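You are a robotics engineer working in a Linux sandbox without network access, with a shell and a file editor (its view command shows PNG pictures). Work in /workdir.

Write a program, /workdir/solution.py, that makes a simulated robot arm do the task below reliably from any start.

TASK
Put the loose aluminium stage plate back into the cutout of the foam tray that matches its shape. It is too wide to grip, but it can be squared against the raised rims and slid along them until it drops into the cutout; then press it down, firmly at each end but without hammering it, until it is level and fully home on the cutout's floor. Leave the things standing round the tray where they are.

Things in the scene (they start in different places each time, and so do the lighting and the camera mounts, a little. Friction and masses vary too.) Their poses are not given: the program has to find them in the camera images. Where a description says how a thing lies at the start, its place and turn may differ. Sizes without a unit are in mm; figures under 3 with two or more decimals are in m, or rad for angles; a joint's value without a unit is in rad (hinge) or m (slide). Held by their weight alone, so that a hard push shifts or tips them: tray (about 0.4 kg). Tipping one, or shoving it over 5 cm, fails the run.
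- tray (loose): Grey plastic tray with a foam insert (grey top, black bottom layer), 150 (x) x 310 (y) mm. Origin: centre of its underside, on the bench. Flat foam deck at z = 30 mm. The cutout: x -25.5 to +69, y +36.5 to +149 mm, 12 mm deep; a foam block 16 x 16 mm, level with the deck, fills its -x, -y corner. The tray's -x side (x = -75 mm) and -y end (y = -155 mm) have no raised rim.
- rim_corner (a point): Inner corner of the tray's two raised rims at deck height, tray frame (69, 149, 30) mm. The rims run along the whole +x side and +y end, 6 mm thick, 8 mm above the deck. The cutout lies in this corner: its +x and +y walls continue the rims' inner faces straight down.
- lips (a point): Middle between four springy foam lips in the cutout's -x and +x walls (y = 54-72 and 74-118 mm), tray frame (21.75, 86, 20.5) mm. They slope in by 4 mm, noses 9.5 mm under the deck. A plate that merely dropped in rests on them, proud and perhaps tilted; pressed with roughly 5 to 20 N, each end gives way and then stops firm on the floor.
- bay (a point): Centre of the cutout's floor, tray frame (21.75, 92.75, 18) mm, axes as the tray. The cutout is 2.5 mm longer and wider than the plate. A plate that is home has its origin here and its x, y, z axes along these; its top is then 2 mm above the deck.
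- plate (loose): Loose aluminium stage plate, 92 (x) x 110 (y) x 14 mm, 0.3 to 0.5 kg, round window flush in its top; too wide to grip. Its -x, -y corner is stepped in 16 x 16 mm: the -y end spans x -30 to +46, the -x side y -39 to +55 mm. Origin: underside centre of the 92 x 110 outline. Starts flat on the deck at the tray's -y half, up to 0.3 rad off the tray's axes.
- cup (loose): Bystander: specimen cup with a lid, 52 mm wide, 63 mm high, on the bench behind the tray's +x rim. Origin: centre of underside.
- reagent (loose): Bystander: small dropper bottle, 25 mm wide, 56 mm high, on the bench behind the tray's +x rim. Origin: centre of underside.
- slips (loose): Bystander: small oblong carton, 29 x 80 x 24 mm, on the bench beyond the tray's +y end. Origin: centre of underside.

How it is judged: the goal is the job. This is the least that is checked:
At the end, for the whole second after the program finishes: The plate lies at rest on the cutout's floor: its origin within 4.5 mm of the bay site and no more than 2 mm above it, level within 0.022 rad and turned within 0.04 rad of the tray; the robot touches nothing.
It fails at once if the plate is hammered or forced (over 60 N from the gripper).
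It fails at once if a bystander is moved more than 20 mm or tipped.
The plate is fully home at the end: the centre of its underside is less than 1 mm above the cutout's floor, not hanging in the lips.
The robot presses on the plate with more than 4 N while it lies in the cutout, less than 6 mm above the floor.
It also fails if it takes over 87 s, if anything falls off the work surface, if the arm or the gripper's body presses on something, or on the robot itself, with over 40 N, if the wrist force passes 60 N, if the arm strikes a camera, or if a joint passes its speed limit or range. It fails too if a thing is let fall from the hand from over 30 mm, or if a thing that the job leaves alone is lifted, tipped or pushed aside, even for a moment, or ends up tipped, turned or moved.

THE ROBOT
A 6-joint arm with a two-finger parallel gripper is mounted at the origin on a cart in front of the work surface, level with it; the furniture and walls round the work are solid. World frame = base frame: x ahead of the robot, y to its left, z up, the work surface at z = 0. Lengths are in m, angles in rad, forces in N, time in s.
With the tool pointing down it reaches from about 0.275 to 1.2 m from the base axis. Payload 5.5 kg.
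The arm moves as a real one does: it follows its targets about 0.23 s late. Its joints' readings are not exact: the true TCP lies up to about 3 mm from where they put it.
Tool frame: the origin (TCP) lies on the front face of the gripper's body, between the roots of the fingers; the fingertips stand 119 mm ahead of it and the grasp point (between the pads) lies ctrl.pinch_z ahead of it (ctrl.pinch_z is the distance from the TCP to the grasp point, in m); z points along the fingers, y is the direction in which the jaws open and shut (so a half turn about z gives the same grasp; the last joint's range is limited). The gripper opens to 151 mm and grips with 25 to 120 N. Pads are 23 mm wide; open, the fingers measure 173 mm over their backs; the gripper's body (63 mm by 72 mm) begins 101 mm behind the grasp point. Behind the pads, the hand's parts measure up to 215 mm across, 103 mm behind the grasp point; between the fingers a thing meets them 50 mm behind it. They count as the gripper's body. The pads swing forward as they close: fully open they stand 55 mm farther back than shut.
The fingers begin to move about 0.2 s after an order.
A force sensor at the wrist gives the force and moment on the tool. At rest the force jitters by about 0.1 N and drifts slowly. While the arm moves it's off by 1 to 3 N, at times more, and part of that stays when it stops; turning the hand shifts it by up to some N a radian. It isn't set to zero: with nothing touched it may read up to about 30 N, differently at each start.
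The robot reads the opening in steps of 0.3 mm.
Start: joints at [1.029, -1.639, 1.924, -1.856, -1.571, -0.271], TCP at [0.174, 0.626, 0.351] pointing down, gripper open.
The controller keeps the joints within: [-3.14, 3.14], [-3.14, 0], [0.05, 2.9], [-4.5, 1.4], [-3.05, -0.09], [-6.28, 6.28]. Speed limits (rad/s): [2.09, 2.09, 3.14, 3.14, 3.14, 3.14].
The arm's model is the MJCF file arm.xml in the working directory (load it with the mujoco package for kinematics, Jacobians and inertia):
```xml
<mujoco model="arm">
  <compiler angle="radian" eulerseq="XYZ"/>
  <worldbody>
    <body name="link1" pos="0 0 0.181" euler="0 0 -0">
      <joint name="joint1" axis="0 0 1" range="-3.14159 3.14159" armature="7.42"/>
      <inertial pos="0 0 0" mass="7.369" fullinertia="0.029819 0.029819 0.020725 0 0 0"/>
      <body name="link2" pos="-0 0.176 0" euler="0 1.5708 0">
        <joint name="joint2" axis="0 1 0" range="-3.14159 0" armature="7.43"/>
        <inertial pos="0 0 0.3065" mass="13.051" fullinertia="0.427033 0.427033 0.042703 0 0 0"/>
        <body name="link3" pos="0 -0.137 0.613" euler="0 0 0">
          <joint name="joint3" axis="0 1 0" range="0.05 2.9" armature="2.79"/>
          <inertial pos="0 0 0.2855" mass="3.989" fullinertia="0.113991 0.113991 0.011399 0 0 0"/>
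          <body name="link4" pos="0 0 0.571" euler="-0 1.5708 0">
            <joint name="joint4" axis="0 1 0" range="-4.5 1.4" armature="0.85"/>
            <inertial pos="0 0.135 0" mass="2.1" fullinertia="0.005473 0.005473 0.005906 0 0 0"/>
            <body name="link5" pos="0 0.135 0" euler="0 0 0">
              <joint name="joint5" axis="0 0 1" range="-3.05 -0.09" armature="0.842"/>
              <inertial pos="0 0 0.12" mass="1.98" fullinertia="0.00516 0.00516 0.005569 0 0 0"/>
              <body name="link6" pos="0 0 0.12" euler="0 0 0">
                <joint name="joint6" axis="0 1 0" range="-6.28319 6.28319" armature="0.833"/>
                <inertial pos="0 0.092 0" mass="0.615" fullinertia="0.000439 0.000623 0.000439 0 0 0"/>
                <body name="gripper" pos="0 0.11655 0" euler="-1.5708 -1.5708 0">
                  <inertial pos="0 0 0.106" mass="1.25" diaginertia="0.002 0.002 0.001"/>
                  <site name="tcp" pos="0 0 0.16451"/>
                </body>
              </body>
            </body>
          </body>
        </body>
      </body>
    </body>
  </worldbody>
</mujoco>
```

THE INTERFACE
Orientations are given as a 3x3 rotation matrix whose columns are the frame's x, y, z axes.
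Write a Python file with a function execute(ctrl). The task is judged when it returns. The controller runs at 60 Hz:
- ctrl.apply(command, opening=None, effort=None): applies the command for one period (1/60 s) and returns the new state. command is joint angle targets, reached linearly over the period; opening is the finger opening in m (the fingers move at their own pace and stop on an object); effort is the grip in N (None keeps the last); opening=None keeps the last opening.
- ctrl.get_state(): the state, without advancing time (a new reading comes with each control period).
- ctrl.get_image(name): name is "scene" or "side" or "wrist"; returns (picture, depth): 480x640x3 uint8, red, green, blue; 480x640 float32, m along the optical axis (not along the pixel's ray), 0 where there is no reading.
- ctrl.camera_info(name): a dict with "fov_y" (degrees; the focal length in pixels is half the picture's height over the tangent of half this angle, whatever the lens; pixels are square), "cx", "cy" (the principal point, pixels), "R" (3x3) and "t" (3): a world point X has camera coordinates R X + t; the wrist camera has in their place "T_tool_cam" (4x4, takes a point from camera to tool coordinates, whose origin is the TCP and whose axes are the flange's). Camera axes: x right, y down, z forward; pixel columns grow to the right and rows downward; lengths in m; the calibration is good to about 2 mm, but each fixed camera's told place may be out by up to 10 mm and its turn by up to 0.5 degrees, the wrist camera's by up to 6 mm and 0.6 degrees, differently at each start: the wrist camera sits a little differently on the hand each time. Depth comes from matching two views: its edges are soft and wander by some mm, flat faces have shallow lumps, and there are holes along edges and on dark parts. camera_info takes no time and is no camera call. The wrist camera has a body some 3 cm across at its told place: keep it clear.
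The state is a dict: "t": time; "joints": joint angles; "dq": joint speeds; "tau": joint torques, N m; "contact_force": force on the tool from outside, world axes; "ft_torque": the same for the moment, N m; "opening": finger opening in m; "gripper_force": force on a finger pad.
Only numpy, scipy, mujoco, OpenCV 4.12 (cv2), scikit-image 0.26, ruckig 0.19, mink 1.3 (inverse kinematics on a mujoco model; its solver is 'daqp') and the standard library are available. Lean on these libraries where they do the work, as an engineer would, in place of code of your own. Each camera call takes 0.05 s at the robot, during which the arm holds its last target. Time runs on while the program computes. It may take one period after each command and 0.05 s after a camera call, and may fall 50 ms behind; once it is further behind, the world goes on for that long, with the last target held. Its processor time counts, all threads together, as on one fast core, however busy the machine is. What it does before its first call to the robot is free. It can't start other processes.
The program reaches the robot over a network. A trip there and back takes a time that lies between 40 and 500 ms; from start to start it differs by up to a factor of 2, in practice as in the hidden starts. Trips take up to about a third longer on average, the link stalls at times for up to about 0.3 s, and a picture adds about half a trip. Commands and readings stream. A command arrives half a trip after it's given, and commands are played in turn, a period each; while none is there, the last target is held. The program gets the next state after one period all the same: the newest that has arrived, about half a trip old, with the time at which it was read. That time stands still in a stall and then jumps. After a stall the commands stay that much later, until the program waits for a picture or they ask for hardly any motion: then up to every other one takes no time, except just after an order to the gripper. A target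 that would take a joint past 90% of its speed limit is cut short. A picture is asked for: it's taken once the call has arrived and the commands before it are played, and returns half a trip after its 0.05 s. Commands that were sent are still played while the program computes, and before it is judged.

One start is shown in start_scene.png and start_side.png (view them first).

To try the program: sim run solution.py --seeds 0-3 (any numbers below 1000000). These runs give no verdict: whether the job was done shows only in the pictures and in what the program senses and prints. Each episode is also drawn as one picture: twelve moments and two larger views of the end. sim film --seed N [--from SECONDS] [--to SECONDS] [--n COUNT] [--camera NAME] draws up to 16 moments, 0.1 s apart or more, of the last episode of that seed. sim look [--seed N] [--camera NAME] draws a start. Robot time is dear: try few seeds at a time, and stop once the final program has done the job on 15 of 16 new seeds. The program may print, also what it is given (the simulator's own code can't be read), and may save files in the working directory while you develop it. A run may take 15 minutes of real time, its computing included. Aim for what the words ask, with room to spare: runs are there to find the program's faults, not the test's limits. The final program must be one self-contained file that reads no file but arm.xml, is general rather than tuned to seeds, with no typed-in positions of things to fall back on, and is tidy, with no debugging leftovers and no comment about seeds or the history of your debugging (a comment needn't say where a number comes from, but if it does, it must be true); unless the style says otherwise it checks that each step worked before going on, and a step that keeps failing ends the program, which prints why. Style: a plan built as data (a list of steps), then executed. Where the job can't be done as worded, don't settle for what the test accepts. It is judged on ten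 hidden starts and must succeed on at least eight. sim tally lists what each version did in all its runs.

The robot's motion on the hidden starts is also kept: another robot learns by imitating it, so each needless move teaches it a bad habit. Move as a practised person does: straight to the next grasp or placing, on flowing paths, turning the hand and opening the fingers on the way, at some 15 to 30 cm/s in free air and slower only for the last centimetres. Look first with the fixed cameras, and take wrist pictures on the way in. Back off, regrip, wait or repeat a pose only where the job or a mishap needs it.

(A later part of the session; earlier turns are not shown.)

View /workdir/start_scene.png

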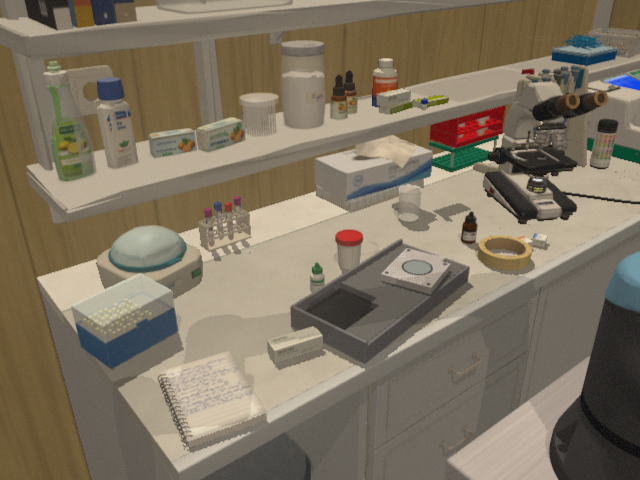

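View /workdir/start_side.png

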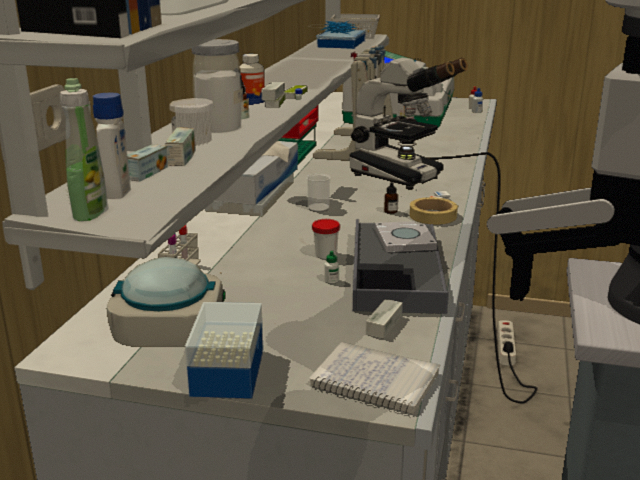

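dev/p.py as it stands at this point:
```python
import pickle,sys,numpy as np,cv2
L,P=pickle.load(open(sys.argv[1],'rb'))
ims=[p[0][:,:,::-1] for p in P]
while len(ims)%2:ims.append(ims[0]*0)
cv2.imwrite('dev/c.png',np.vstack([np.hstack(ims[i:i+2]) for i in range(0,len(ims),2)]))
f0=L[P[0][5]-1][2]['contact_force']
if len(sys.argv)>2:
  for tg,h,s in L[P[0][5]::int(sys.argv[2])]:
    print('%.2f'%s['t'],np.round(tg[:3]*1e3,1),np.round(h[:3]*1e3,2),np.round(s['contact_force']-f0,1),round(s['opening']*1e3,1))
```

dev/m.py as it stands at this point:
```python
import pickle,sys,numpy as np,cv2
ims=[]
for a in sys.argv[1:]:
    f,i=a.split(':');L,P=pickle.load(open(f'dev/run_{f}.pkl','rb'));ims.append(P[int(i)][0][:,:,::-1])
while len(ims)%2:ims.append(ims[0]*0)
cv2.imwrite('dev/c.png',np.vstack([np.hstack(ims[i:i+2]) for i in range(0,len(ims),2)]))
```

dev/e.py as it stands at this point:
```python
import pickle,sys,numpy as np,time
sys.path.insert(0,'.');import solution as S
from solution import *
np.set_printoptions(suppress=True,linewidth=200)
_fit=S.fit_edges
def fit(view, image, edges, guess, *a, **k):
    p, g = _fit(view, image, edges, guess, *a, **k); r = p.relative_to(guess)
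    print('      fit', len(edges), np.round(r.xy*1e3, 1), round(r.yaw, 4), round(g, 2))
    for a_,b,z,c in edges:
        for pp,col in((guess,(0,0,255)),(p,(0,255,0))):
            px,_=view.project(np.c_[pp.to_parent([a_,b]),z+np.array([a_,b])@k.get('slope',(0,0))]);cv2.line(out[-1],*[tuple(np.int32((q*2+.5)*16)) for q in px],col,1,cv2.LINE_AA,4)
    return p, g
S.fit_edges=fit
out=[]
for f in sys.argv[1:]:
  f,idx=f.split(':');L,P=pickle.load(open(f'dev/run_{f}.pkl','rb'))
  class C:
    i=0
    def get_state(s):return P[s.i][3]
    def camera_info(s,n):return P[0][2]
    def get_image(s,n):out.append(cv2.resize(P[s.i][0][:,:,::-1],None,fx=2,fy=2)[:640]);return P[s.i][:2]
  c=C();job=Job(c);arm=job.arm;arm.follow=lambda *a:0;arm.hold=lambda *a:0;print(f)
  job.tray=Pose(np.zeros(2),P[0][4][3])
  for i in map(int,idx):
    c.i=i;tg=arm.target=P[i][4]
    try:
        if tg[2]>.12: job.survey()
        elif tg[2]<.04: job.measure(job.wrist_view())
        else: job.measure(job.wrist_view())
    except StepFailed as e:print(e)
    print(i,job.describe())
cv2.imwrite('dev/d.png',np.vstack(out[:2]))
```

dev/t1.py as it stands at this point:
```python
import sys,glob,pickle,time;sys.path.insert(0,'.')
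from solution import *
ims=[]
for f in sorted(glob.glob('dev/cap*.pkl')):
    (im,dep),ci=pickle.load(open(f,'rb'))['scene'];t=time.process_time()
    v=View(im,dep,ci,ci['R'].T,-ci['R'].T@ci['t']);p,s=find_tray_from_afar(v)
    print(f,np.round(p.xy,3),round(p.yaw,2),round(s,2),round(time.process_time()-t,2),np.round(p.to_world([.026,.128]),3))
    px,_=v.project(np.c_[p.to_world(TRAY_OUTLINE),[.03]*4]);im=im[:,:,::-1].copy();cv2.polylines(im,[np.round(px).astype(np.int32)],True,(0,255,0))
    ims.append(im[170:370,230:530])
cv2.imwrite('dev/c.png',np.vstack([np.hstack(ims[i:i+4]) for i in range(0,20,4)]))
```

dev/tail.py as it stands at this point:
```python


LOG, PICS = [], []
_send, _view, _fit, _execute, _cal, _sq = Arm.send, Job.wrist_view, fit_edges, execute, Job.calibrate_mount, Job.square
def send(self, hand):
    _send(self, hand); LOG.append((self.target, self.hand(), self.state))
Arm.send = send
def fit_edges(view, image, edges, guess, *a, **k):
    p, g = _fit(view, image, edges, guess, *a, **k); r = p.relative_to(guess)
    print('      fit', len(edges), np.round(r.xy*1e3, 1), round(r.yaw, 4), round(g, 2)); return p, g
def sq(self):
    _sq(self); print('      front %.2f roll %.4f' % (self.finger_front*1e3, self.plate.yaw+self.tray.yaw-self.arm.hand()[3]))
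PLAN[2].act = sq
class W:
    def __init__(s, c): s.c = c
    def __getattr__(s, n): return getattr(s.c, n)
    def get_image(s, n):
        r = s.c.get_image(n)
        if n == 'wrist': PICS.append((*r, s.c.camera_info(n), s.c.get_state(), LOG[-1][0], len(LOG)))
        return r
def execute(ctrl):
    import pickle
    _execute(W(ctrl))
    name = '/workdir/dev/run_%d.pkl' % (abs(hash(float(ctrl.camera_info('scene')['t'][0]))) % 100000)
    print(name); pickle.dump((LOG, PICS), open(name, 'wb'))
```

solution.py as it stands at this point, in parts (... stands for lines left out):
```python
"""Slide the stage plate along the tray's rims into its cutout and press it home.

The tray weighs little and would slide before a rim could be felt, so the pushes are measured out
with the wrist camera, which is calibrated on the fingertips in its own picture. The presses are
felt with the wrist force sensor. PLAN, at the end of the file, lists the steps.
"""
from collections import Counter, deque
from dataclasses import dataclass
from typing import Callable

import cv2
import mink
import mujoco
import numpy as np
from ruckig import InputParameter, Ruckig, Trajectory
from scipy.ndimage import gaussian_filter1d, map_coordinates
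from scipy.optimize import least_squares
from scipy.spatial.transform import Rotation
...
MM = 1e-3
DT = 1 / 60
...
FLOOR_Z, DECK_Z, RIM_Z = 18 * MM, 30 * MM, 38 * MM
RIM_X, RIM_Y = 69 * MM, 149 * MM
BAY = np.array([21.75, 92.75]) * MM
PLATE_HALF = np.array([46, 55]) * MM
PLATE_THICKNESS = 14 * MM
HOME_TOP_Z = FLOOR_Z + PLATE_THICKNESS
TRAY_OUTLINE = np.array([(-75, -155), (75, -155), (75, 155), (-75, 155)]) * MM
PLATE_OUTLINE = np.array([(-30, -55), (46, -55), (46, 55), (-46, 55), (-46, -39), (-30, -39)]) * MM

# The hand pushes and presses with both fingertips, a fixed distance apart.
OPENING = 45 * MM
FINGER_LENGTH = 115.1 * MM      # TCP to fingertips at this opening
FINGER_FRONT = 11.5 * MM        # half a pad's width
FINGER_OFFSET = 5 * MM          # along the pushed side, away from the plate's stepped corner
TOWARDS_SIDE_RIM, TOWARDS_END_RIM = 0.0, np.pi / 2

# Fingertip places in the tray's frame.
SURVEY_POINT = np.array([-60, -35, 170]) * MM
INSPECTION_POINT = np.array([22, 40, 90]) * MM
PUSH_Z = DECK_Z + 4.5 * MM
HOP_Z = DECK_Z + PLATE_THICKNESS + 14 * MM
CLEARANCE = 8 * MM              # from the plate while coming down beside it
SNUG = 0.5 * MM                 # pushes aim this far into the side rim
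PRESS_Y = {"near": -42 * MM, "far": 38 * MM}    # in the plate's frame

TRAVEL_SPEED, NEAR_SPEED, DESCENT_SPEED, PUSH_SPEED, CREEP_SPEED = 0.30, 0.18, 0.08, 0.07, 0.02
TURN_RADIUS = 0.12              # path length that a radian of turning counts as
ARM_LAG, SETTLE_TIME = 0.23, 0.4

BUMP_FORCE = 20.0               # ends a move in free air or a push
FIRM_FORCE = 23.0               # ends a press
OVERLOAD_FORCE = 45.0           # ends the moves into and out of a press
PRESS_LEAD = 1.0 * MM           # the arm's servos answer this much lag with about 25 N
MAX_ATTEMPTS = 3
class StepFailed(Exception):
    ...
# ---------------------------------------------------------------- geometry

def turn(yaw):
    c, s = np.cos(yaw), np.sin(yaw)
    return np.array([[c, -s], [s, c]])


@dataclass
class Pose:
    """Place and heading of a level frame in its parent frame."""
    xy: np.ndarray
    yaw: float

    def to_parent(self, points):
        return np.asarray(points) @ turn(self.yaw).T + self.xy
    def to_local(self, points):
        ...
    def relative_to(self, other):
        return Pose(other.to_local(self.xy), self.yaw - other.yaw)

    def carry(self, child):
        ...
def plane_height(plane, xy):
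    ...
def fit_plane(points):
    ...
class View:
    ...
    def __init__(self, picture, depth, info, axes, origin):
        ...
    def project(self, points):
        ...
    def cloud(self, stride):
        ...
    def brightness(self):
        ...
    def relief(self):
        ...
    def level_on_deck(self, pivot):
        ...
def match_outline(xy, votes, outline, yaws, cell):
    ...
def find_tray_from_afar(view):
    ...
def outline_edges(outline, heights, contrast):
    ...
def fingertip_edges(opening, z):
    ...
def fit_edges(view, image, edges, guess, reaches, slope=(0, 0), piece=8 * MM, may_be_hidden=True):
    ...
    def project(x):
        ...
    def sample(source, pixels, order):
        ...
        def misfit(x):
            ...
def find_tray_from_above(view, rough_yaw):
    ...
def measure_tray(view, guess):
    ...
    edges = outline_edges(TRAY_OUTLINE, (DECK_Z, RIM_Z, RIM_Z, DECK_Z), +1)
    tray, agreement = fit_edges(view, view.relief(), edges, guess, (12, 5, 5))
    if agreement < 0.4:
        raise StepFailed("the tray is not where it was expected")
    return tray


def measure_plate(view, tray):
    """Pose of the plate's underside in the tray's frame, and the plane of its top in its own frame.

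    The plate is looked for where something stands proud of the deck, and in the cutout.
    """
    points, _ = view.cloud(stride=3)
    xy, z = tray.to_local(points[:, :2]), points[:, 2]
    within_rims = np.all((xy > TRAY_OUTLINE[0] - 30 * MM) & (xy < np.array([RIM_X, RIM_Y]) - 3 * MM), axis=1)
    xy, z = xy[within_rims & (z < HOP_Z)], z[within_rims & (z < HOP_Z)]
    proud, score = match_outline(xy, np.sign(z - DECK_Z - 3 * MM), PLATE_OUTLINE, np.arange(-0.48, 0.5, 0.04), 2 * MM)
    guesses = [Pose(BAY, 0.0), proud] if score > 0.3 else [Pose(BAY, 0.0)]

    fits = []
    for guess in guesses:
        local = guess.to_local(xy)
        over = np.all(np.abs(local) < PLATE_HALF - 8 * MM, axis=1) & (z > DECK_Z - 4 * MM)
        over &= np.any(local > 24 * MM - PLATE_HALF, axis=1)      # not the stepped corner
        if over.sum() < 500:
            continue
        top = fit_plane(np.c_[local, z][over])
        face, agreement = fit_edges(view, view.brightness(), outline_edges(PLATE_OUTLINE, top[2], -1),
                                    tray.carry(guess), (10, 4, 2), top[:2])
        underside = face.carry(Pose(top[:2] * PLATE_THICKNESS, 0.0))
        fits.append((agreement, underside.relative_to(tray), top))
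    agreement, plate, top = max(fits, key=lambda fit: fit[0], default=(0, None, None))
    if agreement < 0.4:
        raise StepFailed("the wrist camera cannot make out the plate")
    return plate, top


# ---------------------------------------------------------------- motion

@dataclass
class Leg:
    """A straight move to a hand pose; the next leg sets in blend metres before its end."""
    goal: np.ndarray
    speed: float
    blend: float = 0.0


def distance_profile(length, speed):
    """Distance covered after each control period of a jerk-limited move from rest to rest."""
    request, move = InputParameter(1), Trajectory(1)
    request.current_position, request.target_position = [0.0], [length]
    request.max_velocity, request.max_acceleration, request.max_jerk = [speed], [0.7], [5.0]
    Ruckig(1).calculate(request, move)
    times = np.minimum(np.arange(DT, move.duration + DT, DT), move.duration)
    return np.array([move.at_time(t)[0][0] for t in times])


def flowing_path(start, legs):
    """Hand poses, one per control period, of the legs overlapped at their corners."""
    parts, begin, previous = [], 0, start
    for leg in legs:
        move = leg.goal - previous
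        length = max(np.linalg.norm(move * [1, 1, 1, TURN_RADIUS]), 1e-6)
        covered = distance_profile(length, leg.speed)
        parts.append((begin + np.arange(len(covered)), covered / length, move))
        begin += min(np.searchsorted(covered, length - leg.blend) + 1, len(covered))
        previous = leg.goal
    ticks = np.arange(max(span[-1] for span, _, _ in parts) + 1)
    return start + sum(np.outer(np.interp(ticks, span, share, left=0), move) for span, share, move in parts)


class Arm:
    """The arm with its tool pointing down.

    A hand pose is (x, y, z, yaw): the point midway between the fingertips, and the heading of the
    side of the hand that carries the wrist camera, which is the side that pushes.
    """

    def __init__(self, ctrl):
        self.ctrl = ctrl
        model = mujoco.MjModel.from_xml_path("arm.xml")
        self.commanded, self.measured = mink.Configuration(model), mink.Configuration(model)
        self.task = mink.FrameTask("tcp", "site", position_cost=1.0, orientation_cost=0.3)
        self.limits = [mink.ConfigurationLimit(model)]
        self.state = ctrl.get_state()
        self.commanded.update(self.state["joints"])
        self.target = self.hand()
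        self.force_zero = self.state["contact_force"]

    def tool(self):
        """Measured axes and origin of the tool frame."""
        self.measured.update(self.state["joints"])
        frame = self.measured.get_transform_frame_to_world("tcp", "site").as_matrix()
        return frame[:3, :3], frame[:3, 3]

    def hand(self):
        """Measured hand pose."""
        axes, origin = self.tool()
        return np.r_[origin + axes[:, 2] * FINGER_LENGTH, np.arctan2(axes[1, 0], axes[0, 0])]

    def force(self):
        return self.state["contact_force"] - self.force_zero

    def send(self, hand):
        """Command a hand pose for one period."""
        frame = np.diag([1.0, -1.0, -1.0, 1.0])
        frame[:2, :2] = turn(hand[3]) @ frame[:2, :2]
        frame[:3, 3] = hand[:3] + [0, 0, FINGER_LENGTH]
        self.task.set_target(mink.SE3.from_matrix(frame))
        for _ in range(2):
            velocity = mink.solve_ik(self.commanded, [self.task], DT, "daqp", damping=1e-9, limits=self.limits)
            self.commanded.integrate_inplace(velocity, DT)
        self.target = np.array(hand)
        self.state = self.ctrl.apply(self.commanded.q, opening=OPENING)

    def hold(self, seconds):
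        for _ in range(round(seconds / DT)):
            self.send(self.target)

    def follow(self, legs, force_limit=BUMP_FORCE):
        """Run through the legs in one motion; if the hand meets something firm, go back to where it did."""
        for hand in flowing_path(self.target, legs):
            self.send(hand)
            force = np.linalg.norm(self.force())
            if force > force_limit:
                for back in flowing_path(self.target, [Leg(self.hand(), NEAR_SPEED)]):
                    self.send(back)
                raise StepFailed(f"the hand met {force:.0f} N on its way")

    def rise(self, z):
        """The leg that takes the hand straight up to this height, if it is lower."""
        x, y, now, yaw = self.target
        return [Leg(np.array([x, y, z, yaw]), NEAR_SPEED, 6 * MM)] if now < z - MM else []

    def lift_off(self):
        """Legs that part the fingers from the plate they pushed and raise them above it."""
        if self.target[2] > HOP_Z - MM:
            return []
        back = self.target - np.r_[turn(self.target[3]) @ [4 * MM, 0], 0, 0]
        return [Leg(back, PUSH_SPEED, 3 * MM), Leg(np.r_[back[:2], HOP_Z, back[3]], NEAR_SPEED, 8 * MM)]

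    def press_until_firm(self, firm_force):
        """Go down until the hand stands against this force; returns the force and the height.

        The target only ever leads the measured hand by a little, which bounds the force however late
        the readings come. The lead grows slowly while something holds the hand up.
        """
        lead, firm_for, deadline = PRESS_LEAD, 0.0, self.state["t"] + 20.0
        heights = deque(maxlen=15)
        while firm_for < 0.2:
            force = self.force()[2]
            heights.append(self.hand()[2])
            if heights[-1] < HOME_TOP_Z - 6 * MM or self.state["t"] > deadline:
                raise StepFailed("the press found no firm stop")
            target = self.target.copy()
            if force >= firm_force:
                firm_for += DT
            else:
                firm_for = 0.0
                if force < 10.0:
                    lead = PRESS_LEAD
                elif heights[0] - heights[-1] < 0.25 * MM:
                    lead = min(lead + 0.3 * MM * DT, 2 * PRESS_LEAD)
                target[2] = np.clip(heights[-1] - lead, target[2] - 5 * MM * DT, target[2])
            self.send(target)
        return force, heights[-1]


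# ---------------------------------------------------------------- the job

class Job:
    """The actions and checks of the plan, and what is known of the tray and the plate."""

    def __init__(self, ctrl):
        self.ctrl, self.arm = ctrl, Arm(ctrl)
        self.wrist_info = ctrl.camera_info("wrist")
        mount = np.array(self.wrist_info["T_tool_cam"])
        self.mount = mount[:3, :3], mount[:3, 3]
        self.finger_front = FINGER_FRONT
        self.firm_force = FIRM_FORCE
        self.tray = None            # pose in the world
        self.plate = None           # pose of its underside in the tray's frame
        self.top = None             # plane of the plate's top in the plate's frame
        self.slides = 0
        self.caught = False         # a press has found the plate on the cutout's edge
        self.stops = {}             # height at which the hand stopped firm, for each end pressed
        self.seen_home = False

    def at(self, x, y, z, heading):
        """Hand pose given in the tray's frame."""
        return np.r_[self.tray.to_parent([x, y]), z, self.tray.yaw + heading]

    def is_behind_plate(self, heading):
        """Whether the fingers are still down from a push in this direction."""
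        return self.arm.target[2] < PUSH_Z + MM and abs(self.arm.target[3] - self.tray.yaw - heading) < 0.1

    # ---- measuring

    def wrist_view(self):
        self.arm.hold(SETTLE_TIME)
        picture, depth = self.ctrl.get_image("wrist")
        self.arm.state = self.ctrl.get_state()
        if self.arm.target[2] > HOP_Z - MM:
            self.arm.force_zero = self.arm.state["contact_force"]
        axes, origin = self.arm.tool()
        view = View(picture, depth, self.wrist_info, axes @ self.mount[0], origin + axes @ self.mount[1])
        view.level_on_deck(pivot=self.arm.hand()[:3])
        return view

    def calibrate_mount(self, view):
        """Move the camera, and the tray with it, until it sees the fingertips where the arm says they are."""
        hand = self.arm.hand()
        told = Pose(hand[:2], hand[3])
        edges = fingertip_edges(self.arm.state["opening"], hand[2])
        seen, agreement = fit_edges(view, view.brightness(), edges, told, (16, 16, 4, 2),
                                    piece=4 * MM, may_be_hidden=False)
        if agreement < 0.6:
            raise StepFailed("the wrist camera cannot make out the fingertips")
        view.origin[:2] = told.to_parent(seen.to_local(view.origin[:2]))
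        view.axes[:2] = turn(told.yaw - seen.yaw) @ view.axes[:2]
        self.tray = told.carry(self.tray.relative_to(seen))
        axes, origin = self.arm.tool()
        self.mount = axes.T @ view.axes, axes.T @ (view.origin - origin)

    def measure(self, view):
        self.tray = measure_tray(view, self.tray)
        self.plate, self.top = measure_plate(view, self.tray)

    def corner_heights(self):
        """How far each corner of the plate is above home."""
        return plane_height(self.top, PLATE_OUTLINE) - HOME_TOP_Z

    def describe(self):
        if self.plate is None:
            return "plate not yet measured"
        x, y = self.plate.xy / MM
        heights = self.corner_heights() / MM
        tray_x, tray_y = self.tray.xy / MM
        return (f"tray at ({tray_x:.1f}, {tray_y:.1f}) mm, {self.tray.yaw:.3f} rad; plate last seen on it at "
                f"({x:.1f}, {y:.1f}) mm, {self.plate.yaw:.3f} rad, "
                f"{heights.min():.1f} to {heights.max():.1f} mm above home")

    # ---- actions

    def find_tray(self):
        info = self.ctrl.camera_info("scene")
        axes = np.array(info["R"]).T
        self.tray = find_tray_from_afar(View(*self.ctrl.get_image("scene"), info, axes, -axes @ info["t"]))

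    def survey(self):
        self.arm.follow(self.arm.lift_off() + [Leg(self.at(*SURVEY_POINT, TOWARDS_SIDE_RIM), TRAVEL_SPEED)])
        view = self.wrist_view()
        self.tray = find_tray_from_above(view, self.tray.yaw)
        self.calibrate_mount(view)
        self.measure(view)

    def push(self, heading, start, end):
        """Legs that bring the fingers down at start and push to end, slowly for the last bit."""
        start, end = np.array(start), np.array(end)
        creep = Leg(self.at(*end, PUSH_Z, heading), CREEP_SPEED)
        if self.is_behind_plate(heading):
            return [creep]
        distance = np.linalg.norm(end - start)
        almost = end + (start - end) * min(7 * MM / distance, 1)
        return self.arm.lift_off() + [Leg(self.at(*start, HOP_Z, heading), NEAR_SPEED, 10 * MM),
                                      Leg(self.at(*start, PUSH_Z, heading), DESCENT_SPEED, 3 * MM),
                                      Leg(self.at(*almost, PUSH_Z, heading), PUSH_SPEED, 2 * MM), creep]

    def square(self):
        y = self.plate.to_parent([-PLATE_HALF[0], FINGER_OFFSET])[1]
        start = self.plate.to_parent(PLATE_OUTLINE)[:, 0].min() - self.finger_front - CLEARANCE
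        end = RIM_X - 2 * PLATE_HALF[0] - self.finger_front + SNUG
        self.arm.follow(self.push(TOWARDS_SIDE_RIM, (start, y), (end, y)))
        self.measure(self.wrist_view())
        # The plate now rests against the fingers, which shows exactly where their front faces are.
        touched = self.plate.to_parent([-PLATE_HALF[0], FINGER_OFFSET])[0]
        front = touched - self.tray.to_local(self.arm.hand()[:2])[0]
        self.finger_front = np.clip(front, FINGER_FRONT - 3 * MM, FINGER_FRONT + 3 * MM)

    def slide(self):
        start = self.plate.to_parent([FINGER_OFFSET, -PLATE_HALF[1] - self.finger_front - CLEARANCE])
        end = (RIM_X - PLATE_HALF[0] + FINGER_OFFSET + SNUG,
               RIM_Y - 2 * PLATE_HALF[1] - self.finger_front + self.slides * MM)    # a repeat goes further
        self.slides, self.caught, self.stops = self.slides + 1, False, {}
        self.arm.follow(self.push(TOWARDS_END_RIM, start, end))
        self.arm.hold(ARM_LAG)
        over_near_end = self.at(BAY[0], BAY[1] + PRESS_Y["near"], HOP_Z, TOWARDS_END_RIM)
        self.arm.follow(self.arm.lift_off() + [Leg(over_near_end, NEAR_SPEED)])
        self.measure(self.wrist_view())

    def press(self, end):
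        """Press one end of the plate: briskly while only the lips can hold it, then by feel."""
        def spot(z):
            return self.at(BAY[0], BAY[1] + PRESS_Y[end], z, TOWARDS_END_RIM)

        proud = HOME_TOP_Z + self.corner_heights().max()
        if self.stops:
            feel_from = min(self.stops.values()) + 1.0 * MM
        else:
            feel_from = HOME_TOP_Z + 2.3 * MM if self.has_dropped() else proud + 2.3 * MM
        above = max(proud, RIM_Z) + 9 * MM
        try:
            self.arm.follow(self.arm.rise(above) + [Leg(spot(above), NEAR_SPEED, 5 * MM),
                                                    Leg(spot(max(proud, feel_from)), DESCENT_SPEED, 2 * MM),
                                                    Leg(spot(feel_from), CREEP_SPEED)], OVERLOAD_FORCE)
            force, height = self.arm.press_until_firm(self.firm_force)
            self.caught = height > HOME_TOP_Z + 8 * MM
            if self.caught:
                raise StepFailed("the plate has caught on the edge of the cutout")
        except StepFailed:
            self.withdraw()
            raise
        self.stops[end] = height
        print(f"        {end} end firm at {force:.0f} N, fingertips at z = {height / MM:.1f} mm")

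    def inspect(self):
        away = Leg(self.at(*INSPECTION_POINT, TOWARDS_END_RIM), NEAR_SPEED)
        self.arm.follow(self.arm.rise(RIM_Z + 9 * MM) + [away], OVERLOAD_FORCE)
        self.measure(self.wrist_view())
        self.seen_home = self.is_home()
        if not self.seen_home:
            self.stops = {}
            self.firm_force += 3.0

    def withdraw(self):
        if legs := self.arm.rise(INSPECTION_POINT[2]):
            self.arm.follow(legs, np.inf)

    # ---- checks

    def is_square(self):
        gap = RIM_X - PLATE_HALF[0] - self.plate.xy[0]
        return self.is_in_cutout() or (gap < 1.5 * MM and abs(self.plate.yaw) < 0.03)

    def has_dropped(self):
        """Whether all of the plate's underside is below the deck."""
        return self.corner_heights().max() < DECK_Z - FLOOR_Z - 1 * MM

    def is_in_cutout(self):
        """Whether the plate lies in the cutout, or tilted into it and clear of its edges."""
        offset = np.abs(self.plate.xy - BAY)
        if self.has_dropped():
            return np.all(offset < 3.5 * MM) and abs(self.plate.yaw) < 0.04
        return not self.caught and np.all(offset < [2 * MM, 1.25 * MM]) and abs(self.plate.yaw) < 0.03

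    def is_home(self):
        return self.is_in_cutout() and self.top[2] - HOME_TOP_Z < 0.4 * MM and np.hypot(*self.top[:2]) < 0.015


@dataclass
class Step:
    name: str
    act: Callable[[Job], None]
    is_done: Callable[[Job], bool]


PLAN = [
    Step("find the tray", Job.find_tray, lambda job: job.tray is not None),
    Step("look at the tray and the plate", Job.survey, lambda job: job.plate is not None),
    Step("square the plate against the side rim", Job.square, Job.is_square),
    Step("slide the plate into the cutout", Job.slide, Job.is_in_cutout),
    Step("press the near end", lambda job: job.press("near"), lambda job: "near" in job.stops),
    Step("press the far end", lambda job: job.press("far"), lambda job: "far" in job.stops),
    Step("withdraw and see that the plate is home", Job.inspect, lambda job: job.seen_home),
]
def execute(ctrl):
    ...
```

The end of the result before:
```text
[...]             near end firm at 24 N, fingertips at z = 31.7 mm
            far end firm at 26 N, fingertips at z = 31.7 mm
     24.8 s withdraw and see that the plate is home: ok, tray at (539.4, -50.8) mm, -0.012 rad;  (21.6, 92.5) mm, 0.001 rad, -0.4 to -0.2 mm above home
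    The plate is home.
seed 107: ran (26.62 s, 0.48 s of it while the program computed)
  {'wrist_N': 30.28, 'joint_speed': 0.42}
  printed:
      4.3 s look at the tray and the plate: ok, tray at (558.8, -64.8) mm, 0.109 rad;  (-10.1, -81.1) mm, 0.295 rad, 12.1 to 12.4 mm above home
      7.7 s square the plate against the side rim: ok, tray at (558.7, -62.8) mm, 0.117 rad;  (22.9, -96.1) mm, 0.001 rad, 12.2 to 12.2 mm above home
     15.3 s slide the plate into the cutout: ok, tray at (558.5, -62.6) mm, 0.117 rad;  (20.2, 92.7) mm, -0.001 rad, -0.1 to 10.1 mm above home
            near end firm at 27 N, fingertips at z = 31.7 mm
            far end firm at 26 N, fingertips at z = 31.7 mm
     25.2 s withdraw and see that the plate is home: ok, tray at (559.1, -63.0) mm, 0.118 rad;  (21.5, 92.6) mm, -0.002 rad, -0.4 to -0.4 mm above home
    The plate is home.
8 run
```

```bash
cd /workdir; grep -A14 '^seed 100: ran' dev/f1.txt | cut -c1-130; sim film --seed 100 --from 11.5 --to 22 --n 12 --camera wrist
```

```text
seed 100: ran (30.18 s, 1.08 s of it while the program computed)
  peaks (forces smoothed over 0.04 s; joint_speed as a share of its limit): {'wrist_N': 28.8, 'joint_speed': 0.54}
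  printed:
      0.0 s find the tray: ok, plate not yet measured
      4.4 s look at the tray and the plate: ok, tray at (535.8, -32.7) mm, -0.234 rad; plate last seen on it at (3.4, -73.6) mm, -
      7.4 s square the plate against the side rim: ok, tray at (536.5, -31.6) mm, -0.231 rad; plate last seen on it at (22.8, -72.
     14.8 s slide the plate into the cutout: ok, tray at (537.0, -31.3) mm, -0.231 rad; plate last seen on it at (21.5, 92.2) mm, 
     21.1 s press the near end: FAILED, the plate has caught on the edge of the cutout
     23.2 s look at the tray and the plate: ok, tray at (537.1, -31.9) mm, -0.232 rad; plate last seen on it at (19.8, 93.0) mm, -
     26.4 s square the plate against the side rim: FAILED, tray at (538.0, -31.8) mm, -0.243 rad; plate last seen on it at (20.0, 
     27.7 s square the plate against the side rim: FAILED, tray at (539.8, -31.9) mm, -0.255 rad; plate last seen on it at (20.2, 
    Giving up: could not square the plate against the side rim in 3 attempts (tray at (539.8, -31.9) mm, -0.255 rad; plate last se
seed 101: ran (26.19 s, 0.52 s of it while the program computed)
  peaks (forces smoothed over 0.04 s; joint_speed as a share of its limit): {'wrist_N': 30.2, 'joint_speed': 0.43}
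  printed:
picture: /workdir/pics/part_0_100.png
```

View /workdir/pics/part_0_100.png

```bash
cd /workdir; cat solution.py dev/tail.py > trial.py; sed -i "s/^def execute(ctrl):\n    import pickle//" trial.py; cat >> trial.py <<'E'
_d = Job.describe
Job.describe = lambda s: _d(s) + ('' if s.plate is None else ' corners %s' % np.round(s.corner_heights()*1e3, 1))
E
sim run trial.py --seeds 100 | grep -v 'fit '; python dev/p.py $(ls -t dev/run_*.pkl | head -1) 6 | awk '$1>11 && $1<14'
```

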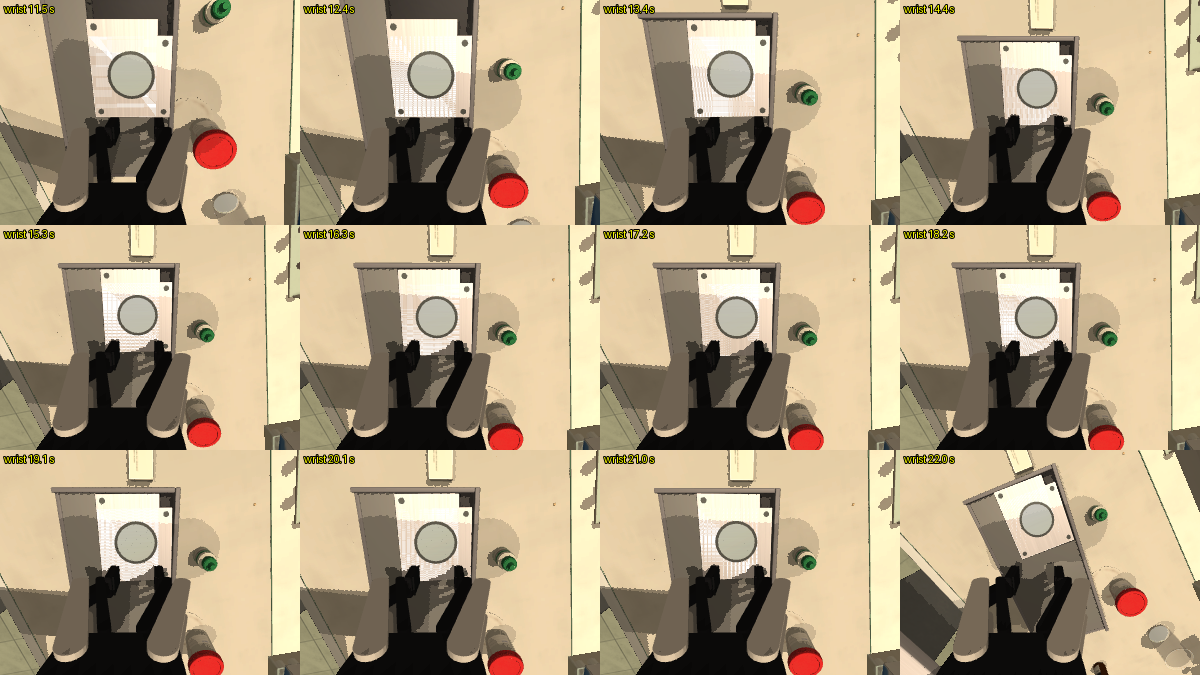

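```text
seed 100: ran (29.82 s, 0.85 s of it while the program computed)
  peaks (forces smoothed over 0.04 s; joint_speed as a share of its limit): {'wrist_N': 28.66, 'joint_speed': 0.54}
  printed:
      0.0 s find the tray: ok, plate not yet measured
      4.2 s look at the tray and the plate: ok, tray at (535.8, -32.8) mm, -0.230 rad; plate last seen on it at (3.3, -73.7) mm, -0.037 rad, 12.0 to 12.2 mm above home corners [12.1 12.2 12.1 12.  12.1 12.1]
          front 11.80 roll 0.0038
      7.3 s square the plate against the side rim: ok, tray at (536.6, -31.4) mm, -0.227 rad; plate last seen on it at (22.9, -72.9) mm, 0.000 rad, 11.9 to 12.4 mm above home corners [12.  12.4 12.3 11.9 12.  12. ]
     14.7 s slide the plate into the cutout: ok, tray at (536.5, -31.4) mm, -0.229 rad; plate last seen on it at (21.5, 92.4) mm, 0.008 rad, -0.5 to 13.3 mm above home corners [13.3 10.8 -0.5  2.6 12.2 11.7]
     20.7 s press the near end: FAILED, the plate has caught on the edge of the cutout
     22.9 s look at the tray and the plate: ok, tray at (536.3, -32.5) mm, -0.235 rad; plate last seen on it at (19.5, 93.0) mm, -0.007 rad, -0.8 to 13.8 mm above home corners [12.2  2.5 -0.8 11.  13.8 11.8]
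          front 10.54 roll -0.0149
     26.2 s square the plate against the side rim: FAILED, tray at (537.3, -32.3) mm, -0.245 rad; plate last seen on it at (19.9, 93.6) mm, -0.005 rad, -0.7 to 13.6 mm above home corners [12.2  3.  -0.7 10.5 13.6 11.7]
          front 10.75 roll -0.0200
     27.4 s square the plate against the side rim: FAILED, tray at (539.3, -32.1) mm, -0.259 rad; plate last seen on it at (20.0, 93.5) mm, -0.005 rad, -0.9 to 13.6 mm above home corners [12.2  3.1 -0.9 10.2 13.6 11.7]
    Giving up: could not square the plate against the side rim in 3 attempts (tray at (539.3, -32.1) mm, -0.259 rad; plate last seen on it at (20.0, 93.5) mm, -0.005 rad, -0.9 to 13.6 mm above home corners [12.2  3.1 -0.9 10.2 13.6 11.7]).
    /workdir/dev/run_79904.pkl
seed 100 drawn, picture: /workdir/pics/film_48_100.png
1 run
11.02 [550.7 -95.4  34.5] [ 542.67 -130.     34.55] [-2.4 -1.4  3. ] 45.1
11.11 [552.3 -88.6  34.5] [ 544.13 -123.74   34.53] [-2.7 -0.7  2.8] 45.1
11.24 [553.9 -81.8  34.5] [ 546.26 -114.63   34.55] [-2.6 -0.8  2.3] 45.1
11.35 [555.5 -75.   34.5] [ 547.92 -107.23   34.48] [-2.6 -1.3  1.7] 45.1
11.42 [557.1 -68.2  34.5] [ 548.96 -102.69   34.47] [-2.9 -1.4  2.3] 45.1
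11.54 [558.7 -61.3  34.5] [550.95 -94.17  34.46] [-2.5  0.4  1.4] 45.1
11.63 [560.3 -54.5  34.5] [552.39 -87.88  34.43] [-3.5 -0.7  2. ] 45.1
11.72 [561.9 -47.7  34.5] [553.71 -82.21  34.43] [-2.3 -1.3  0.6] 45.1
11.82 [563.5 -40.9  34.5] [555.28 -75.36  34.39] [-2.9 -0.7  1.3] 45.1
11.93 [565.1 -34.1  34.5] [557.03 -67.97  34.41] [-2.1 -1.4  1.4] 45.1
12.04 [566.7 -27.3  34.5] [558.87 -60.06  34.41] [-2.2 -0.8  0.9] 45.1
12.13 [568.2 -20.9  34.5] [560.35 -53.78  34.4 ] [-2.6 -1.1  2. ] 45.1
12.23 [568.9 -18.   34.5] [562.01 -47.04  34.45] [-2.7 -1.5  2.5] 45.1
12.32 [569.3 -16.2  34.5] [563.68 -40.82  34.58] [-0.7 -1.3  2.3] 45.1
12.44 [569.8 -14.2  34.5] [565.55 -32.84  34.57] [-0.7  0.1  0.7] 45.1
12.55 [570.2 -12.3  34.5] [567.   -26.02  34.47] [-0.2  0.3 -0.2] 45.1
12.63 [570.4 -11.4  34.5] [567.85 -22.18  34.49] [-0.2  0.4 -0.4] 45.1
12.71 [570.4 -11.3  34.5] [568.39 -19.63  34.41] [-0.5 -0.4 -0.8] 45.1
12.81 [570.4 -11.3  34.5] [568.99 -17.01  34.41] [-1.2 -0.7 -1.1] 45.1
12.93 [570.4 -11.5  34.5] [569.6  -14.23  34.39] [-1.2 -0.5 -0.6] 45.1
13.03 [570.  -13.4  34.5] [569.94 -12.8   34.38] [-0.8 -0.6 -0.6] 45.1
13.14 [569.6 -15.2  36.5] [570.17 -11.95  34.41] [-1.  -1.3 -0.4] 45.1
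13.22 [569.5 -15.2  43.4] [570.1  -11.74  34.35] [-1.4 -1.6 -0.5] 45.1
13.34 [569.5 -15.2  52. ] [570.15 -11.93  34.39] [-0.9 -0.6 -0.7] 45.1
13.44 [569.5 -13.9  57.2] [570.05 -12.62  34.52] [0.  0.8 0.6] 45.1
13.53 [569.4  -7.5  58. ] [569.78 -13.64  35.38] [ 0.2  0.3 -0.1] 45.1
13.64 [569.3   2.3  58. ] [569.55 -14.58  39.7 ] [0.1 0.7 0.4] 45.1
13.73 [569.2  10.3  58. ] [569.58 -14.93  45.39] [0.2 0.4 0.7] 45.1
13.80 [569.2  13.   58. ] [569.67 -14.7   49.58] [ 1.2 -0.1  0.7] 45.1
13.95 [569.1  13.1  58. ] [569.68 -10.15  55.41] [ 0.6 -0.4  1. ] 45.1
```

```bash
cd /workdir; python dev/m.py 79904:0 79904:1; cp dev/c.png dev/d.png; cat > cap.py <<'E'
import pickle
def execute(ctrl):
    d={n:(ctrl.get_image(n),ctrl.camera_info(n)) for n in ['scene']}
    pickle.dump(d,open('/workdir/dev/cap%d.pkl'%(abs(hash(float(d['scene'][1]['t'][0])))%100000),'wb'))
E
cat > dev/t3.py <<'E'
import sys,glob,pickle;sys.path.insert(0,'.')
from solution import *
ims=[]
for f in sorted(glob.glob('dev/cap*.pkl')):
    (im,dep),ci=pickle.load(open(f,'rb'))['scene']
    v=View(im,dep,ci,ci['R'].T,-ci['R'].T@ci['t']);p=find_tray_from_afar(v)
    X,Y=np.meshgrid(np.arange(-.11,.11,.001),np.arange(.04,-.18,-.001));w=p.to_parent(np.dstack([X,Y]));px,_=v.project(np.dstack([w,X*0+.044]))
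    o=cv2.remap(im[:,:,::-1],px[...,0].astype('f'),px[...,1].astype('f'),cv2.INTER_CUBIC);cv2.putText(o,f[7:-4],(2,12),0,.4,(0,0,255));ims.append(o)
while len(ims)%7:ims.append(ims[0]*0)
cv2.imwrite('dev/c.png',np.vstack([np.hstack(ims[i:i+7]) for i in range(0,len(ims),7)]))
E
python dev/t3.py
```

View /workdir/dev/d.png

View /workdir/dev/c.png

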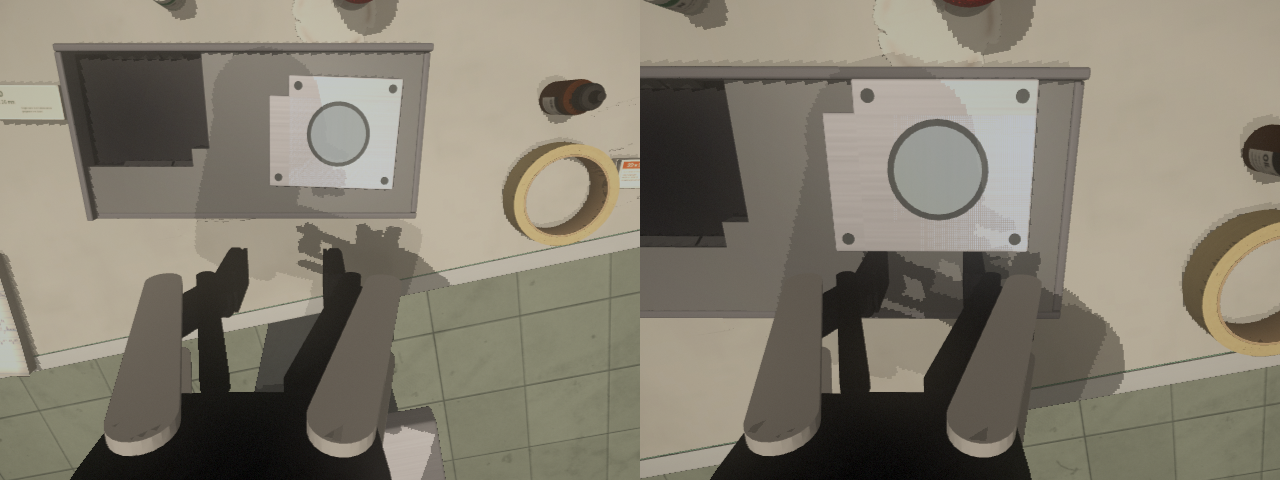

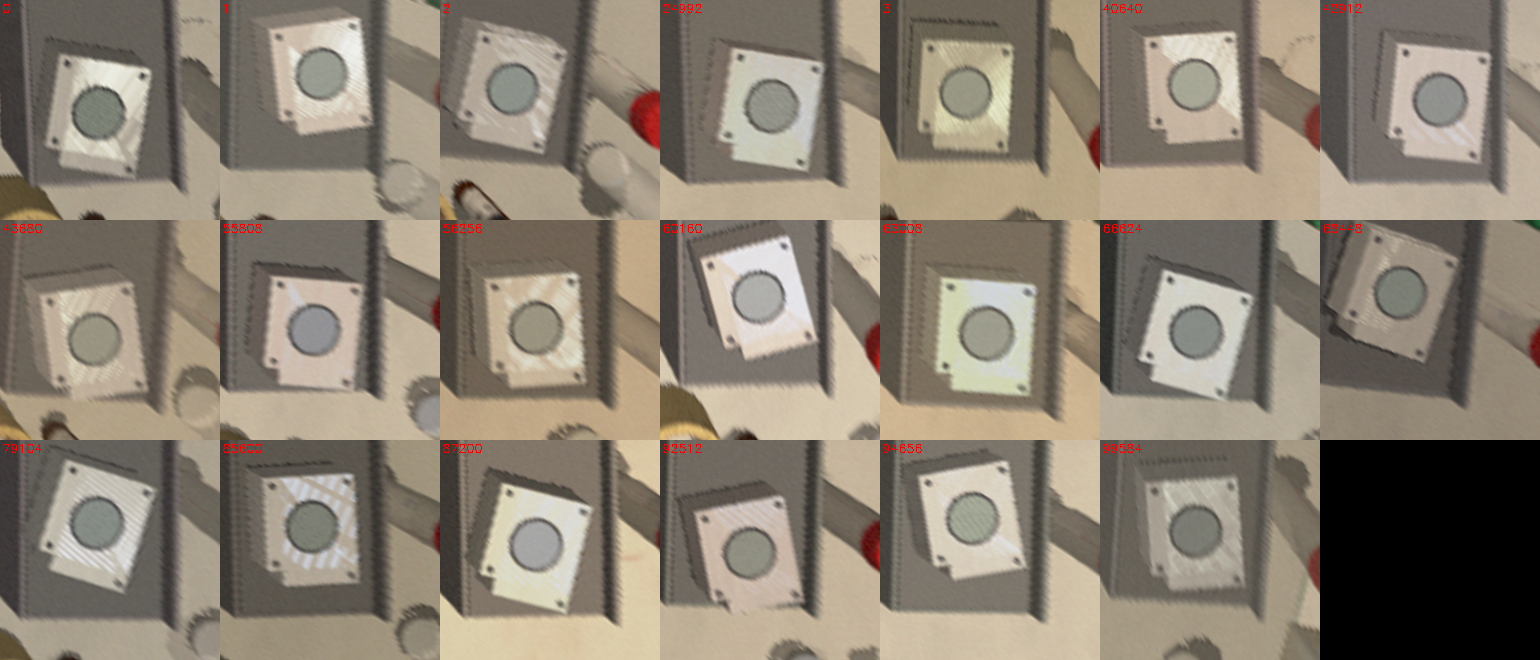

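```bash
cd /workdir; rm -f cap.py; python - <<'E'
s=open('solution.py').read()
def rep(a,b):
    global s
    assert s.count(a)==1,a
    s=s.replace(a,b)
rep('''felt with the wrist force sensor. PLAN, at the end of the file, lists the steps.''','''felt with the wrist force sensor. A plate whose stepped corner does not match the cutout's is first
turned round on the deck. PLAN, at the end of the file, lists the steps.''')
rep('''TOWARDS_SIDE_RIM, TOWARDS_END_RIM = 0.0, np.pi / 2
''','''TOWARDS_SIDE_RIM, TOWARDS_END_RIM = 0.0, np.pi / 2
FINGER_LINK = 80 * MM           # radius on which the pads swing back as they open
STRADDLE_GAP = 3.5 * MM         # between each pad and the plate when the fingers come down astride it
MAX_SKEW = 0.42                 # a plate turned further than this is turned back before it is squared
''')
rep('''INSPECTION_POINT =''','''SECOND_LOOK_POINT = np.array([-58, -60, 95]) * MM
INSPECTION_POINT =''')
rep('''PRESS_Y = {''','''TURNING_X = -8 * MM             # with its middle here, a turning plate's corners clear the side rim
PRESS_Y = {''')
rep('''TURN_RADIUS = 0.12 ''','''TWIST_SPEED, UNTWIST_SPEED = 0.13, 0.24
TURN_RADIUS = 0.12 ''')
rep('''@dataclass
class Pose:''','''def wrap(angle):
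    return (angle + np.pi) % (2 * np.pi) - np.pi


@dataclass
class Pose:''')
rep("self.yaw - other.yaw)","wrap(self.yaw - other.yaw))")
rep("def measure_plate(view, tray):","def measure_plate(view, tray, any_way_round):")
rep('''    proud, score = match_outline(xy, np.sign(z - DECK_Z - 3 * MM), PLATE_OUTLINE, np.arange(-0.48, 0.5, 0.04), 2 * MM)
''','''    votes = np.sign(z - DECK_Z - 3 * MM)
    skew = np.pi / 2 if any_way_round else MAX_SKEW + 0.06
    proud, score = match_outline(xy, votes, PLATE_OUTLINE, np.arange(-skew, skew, 0.04), 2 * MM)
    if any_way_round and proud:     # only the stepped corner tells the plate from itself a half turn round
        proud, score = match_outline(xy, votes, PLATE_OUTLINE, [proud.yaw, proud.yaw + np.pi], 1.5 * MM)
''')
rep('''def distance_profile''','''def swing_back(opening):
    """How much further back the fingertips stand at this opening than when shut."""
    return FINGER_LINK - np.sqrt(FINGER_LINK ** 2 - (opening / 2) ** 2)


def distance_profile''')
rep('''the point midway between the fingertips, and the heading of the
    side of the hand that carries the wrist camera, which is the side that pushes.''','''the point midway between the fingertips when they are OPENING apart,
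    and the heading of the side of the hand that carries the wrist camera, which is the side that pushes.''')
rep('''        self.target = self.hand()
''','''        self.target, self.opening = np.zeros(4), OPENING
        self.target = self.hand()
''')
rep('''        """Measured hand pose."""
        axes, origin = self.tool()
        return np.r_[origin + axes[:, 2] * FINGER_LENGTH, np.arctan2(axes[1, 0], axes[0, 0])]
''','''        """Measured hand pose, its yaw within a half turn of the target's."""
        axes, origin = self.tool()
        yaw = self.target[3] + wrap(np.arctan2(axes[1, 0], axes[0, 0]) - self.target[3])
        return np.r_[origin + axes[:, 2] * FINGER_LENGTH, yaw]
''')
rep("opening=OPENING)","opening=self.opening)")
rep('''        self.slides = 0
''','''        self.right_way_round = False
        self.slides = 0
''')
rep('''measure_plate(view, self.tray)
''','''measure_plate(view, self.tray, any_way_round=not self.right_way_round)
        self.right_way_round = abs(self.plate.yaw) < MAX_SKEW
''')
rep('''    def push(self''','''    def turn_round(self):
        """Turn the plate on the deck like a knob, with the fingers loosely astride it."""
        quarters = round(self.plate.yaw / (np.pi / 2))
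        heading = self.plate.yaw - quarters * np.pi / 2
        half_span = PLATE_HALF[0] if quarters % 2 else PLATE_HALF[1]
        # A half turn goes clockwise, so that the stepped corner is the first to pass the rim.
        angle = -self.plate.yaw if abs(quarters) < 2 else -np.pi - heading
        gap = half_span + STRADDLE_GAP
        play = np.arccos(half_span / np.hypot(gap, FINGER_FRONT)) - np.arctan2(FINGER_FRONT, gap)
        play *= np.sign(angle)
        low = PUSH_Z - swing_back(2 * gap) + swing_back(OPENING)
        x, y = self.plate.xy
        clear_x = min(x, TURNING_X)
        self.arm.opening = 2 * gap
        try:
            self.arm.follow([Leg(self.at(x, y, HOP_Z, heading), NEAR_SPEED, 15 * MM),
                             Leg(self.at(x, y, low, heading), DESCENT_SPEED, 2 * MM),
                             Leg(self.at(clear_x, y, low, heading + angle / 3 + play), TWIST_SPEED, 13 * MM),
                             Leg(self.at(clear_x, y, low, heading + angle + play), TWIST_SPEED)])
            self.arm.hold(ARM_LAG)
            self.arm.follow([Leg(self.at(clear_x, y, low, heading + angle + play / 2), TWIST_SPEED, 5 * MM),
                             Leg(self.at(clear_x, y, HOP_Z, heading + angle), NEAR_SPEED)])
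        except StepFailed:
            self.withdraw()
            raise
        finally:
            self.arm.opening = OPENING
        self.arm.follow([Leg(self.at(*SECOND_LOOK_POINT, TOWARDS_SIDE_RIM), UNTWIST_SPEED)])
        self.measure(self.wrist_view())

    def push(self''')
rep('''    Step("square the''','''    Step("turn the plate the right way round", Job.turn_round, lambda job: job.right_way_round),
    Step("square the''')
open('solution.py','w').write(s)
E
sed -i 's/^PLAN\[2\].act = sq/PLAN[3].act = sq/' dev/tail.py
python dev/e.py 79904:0 14816:0 20544:0 24992:0 87200:0 42912:0 94656:0 63008:0 60160:0 43680:0 68448:0 44192:0 224:0 | grep 'tray at\|not'; time sim look --seed 200
```

```text
0 tray at (535.8, -32.8) mm, -0.230 rad; plate last seen on it at (3.3, -73.6) mm, 3.105 rad, 12.0 to 12.3 mm above home
0 tray at (537.6, -87.6) mm, -0.209 rad; plate last seen on it at (-14.0, -63.9) mm, -0.143 rad, 11.9 to 12.2 mm above home
0 tray at (557.4, -68.0) mm, -0.246 rad; plate last seen on it at (-3.7, -43.5) mm, 0.137 rad, 12.1 to 12.4 mm above home
0 tray at (565.5, 2.0) mm, -0.214 rad; plate last seen on it at (-8.2, -68.1) mm, -0.197 rad, 12.0 to 12.4 mm above home
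0 tray at (488.9, -11.3) mm, -0.114 rad; plate last seen on it at (-18.7, -67.2) mm, -0.273 rad, 11.9 to 12.5 mm above home
0 tray at (471.8, -17.4) mm, -0.068 rad; plate last seen on it at (-0.2, -56.2) mm, -0.100 rad, 12.1 to 12.3 mm above home
0 tray at (554.2, 31.8) mm, -0.142 rad; plate last seen on it at (-14.0, -45.3) mm, 0.193 rad, 12.0 to 12.3 mm above home
0 tray at (508.8, -21.7) mm, -0.165 rad; plate last seen on it at (-11.9, -67.1) mm, -0.029 rad, 12.2 to 12.3 mm above home
0 tray at (447.6, -50.6) mm, 0.135 rad; plate last seen on it at (-5.6, -43.1) mm, 0.252 rad, 12.0 to 12.3 mm above home
0 tray at (524.7, -81.3) mm, -0.185 rad; plate last seen on it at (-9.5, -78.1) mm, 0.206 rad, 11.8 to 12.3 mm above home
0 tray at (538.5, -3.1) mm, -0.242 rad; plate last seen on it at (-16.9, -42.7) mm, -0.221 rad, 11.9 to 12.2 mm above home
0 tray at (476.0, -70.2) mm, 0.039 rad; plate last seen on it at (-18.3, -65.2) mm, -0.206 rad, 11.9 to 12.2 mm above home
0 tray at (500.6, -29.9) mm, 0.230 rad; plate last seen on it at (-16.8, -62.8) mm, -0.046 rad, 11.9 to 12.5 mm above home
picture: /workdir/pics/look_1.png

real	0m21.675s
user	0m0.031s
sys	0m0.015s
```

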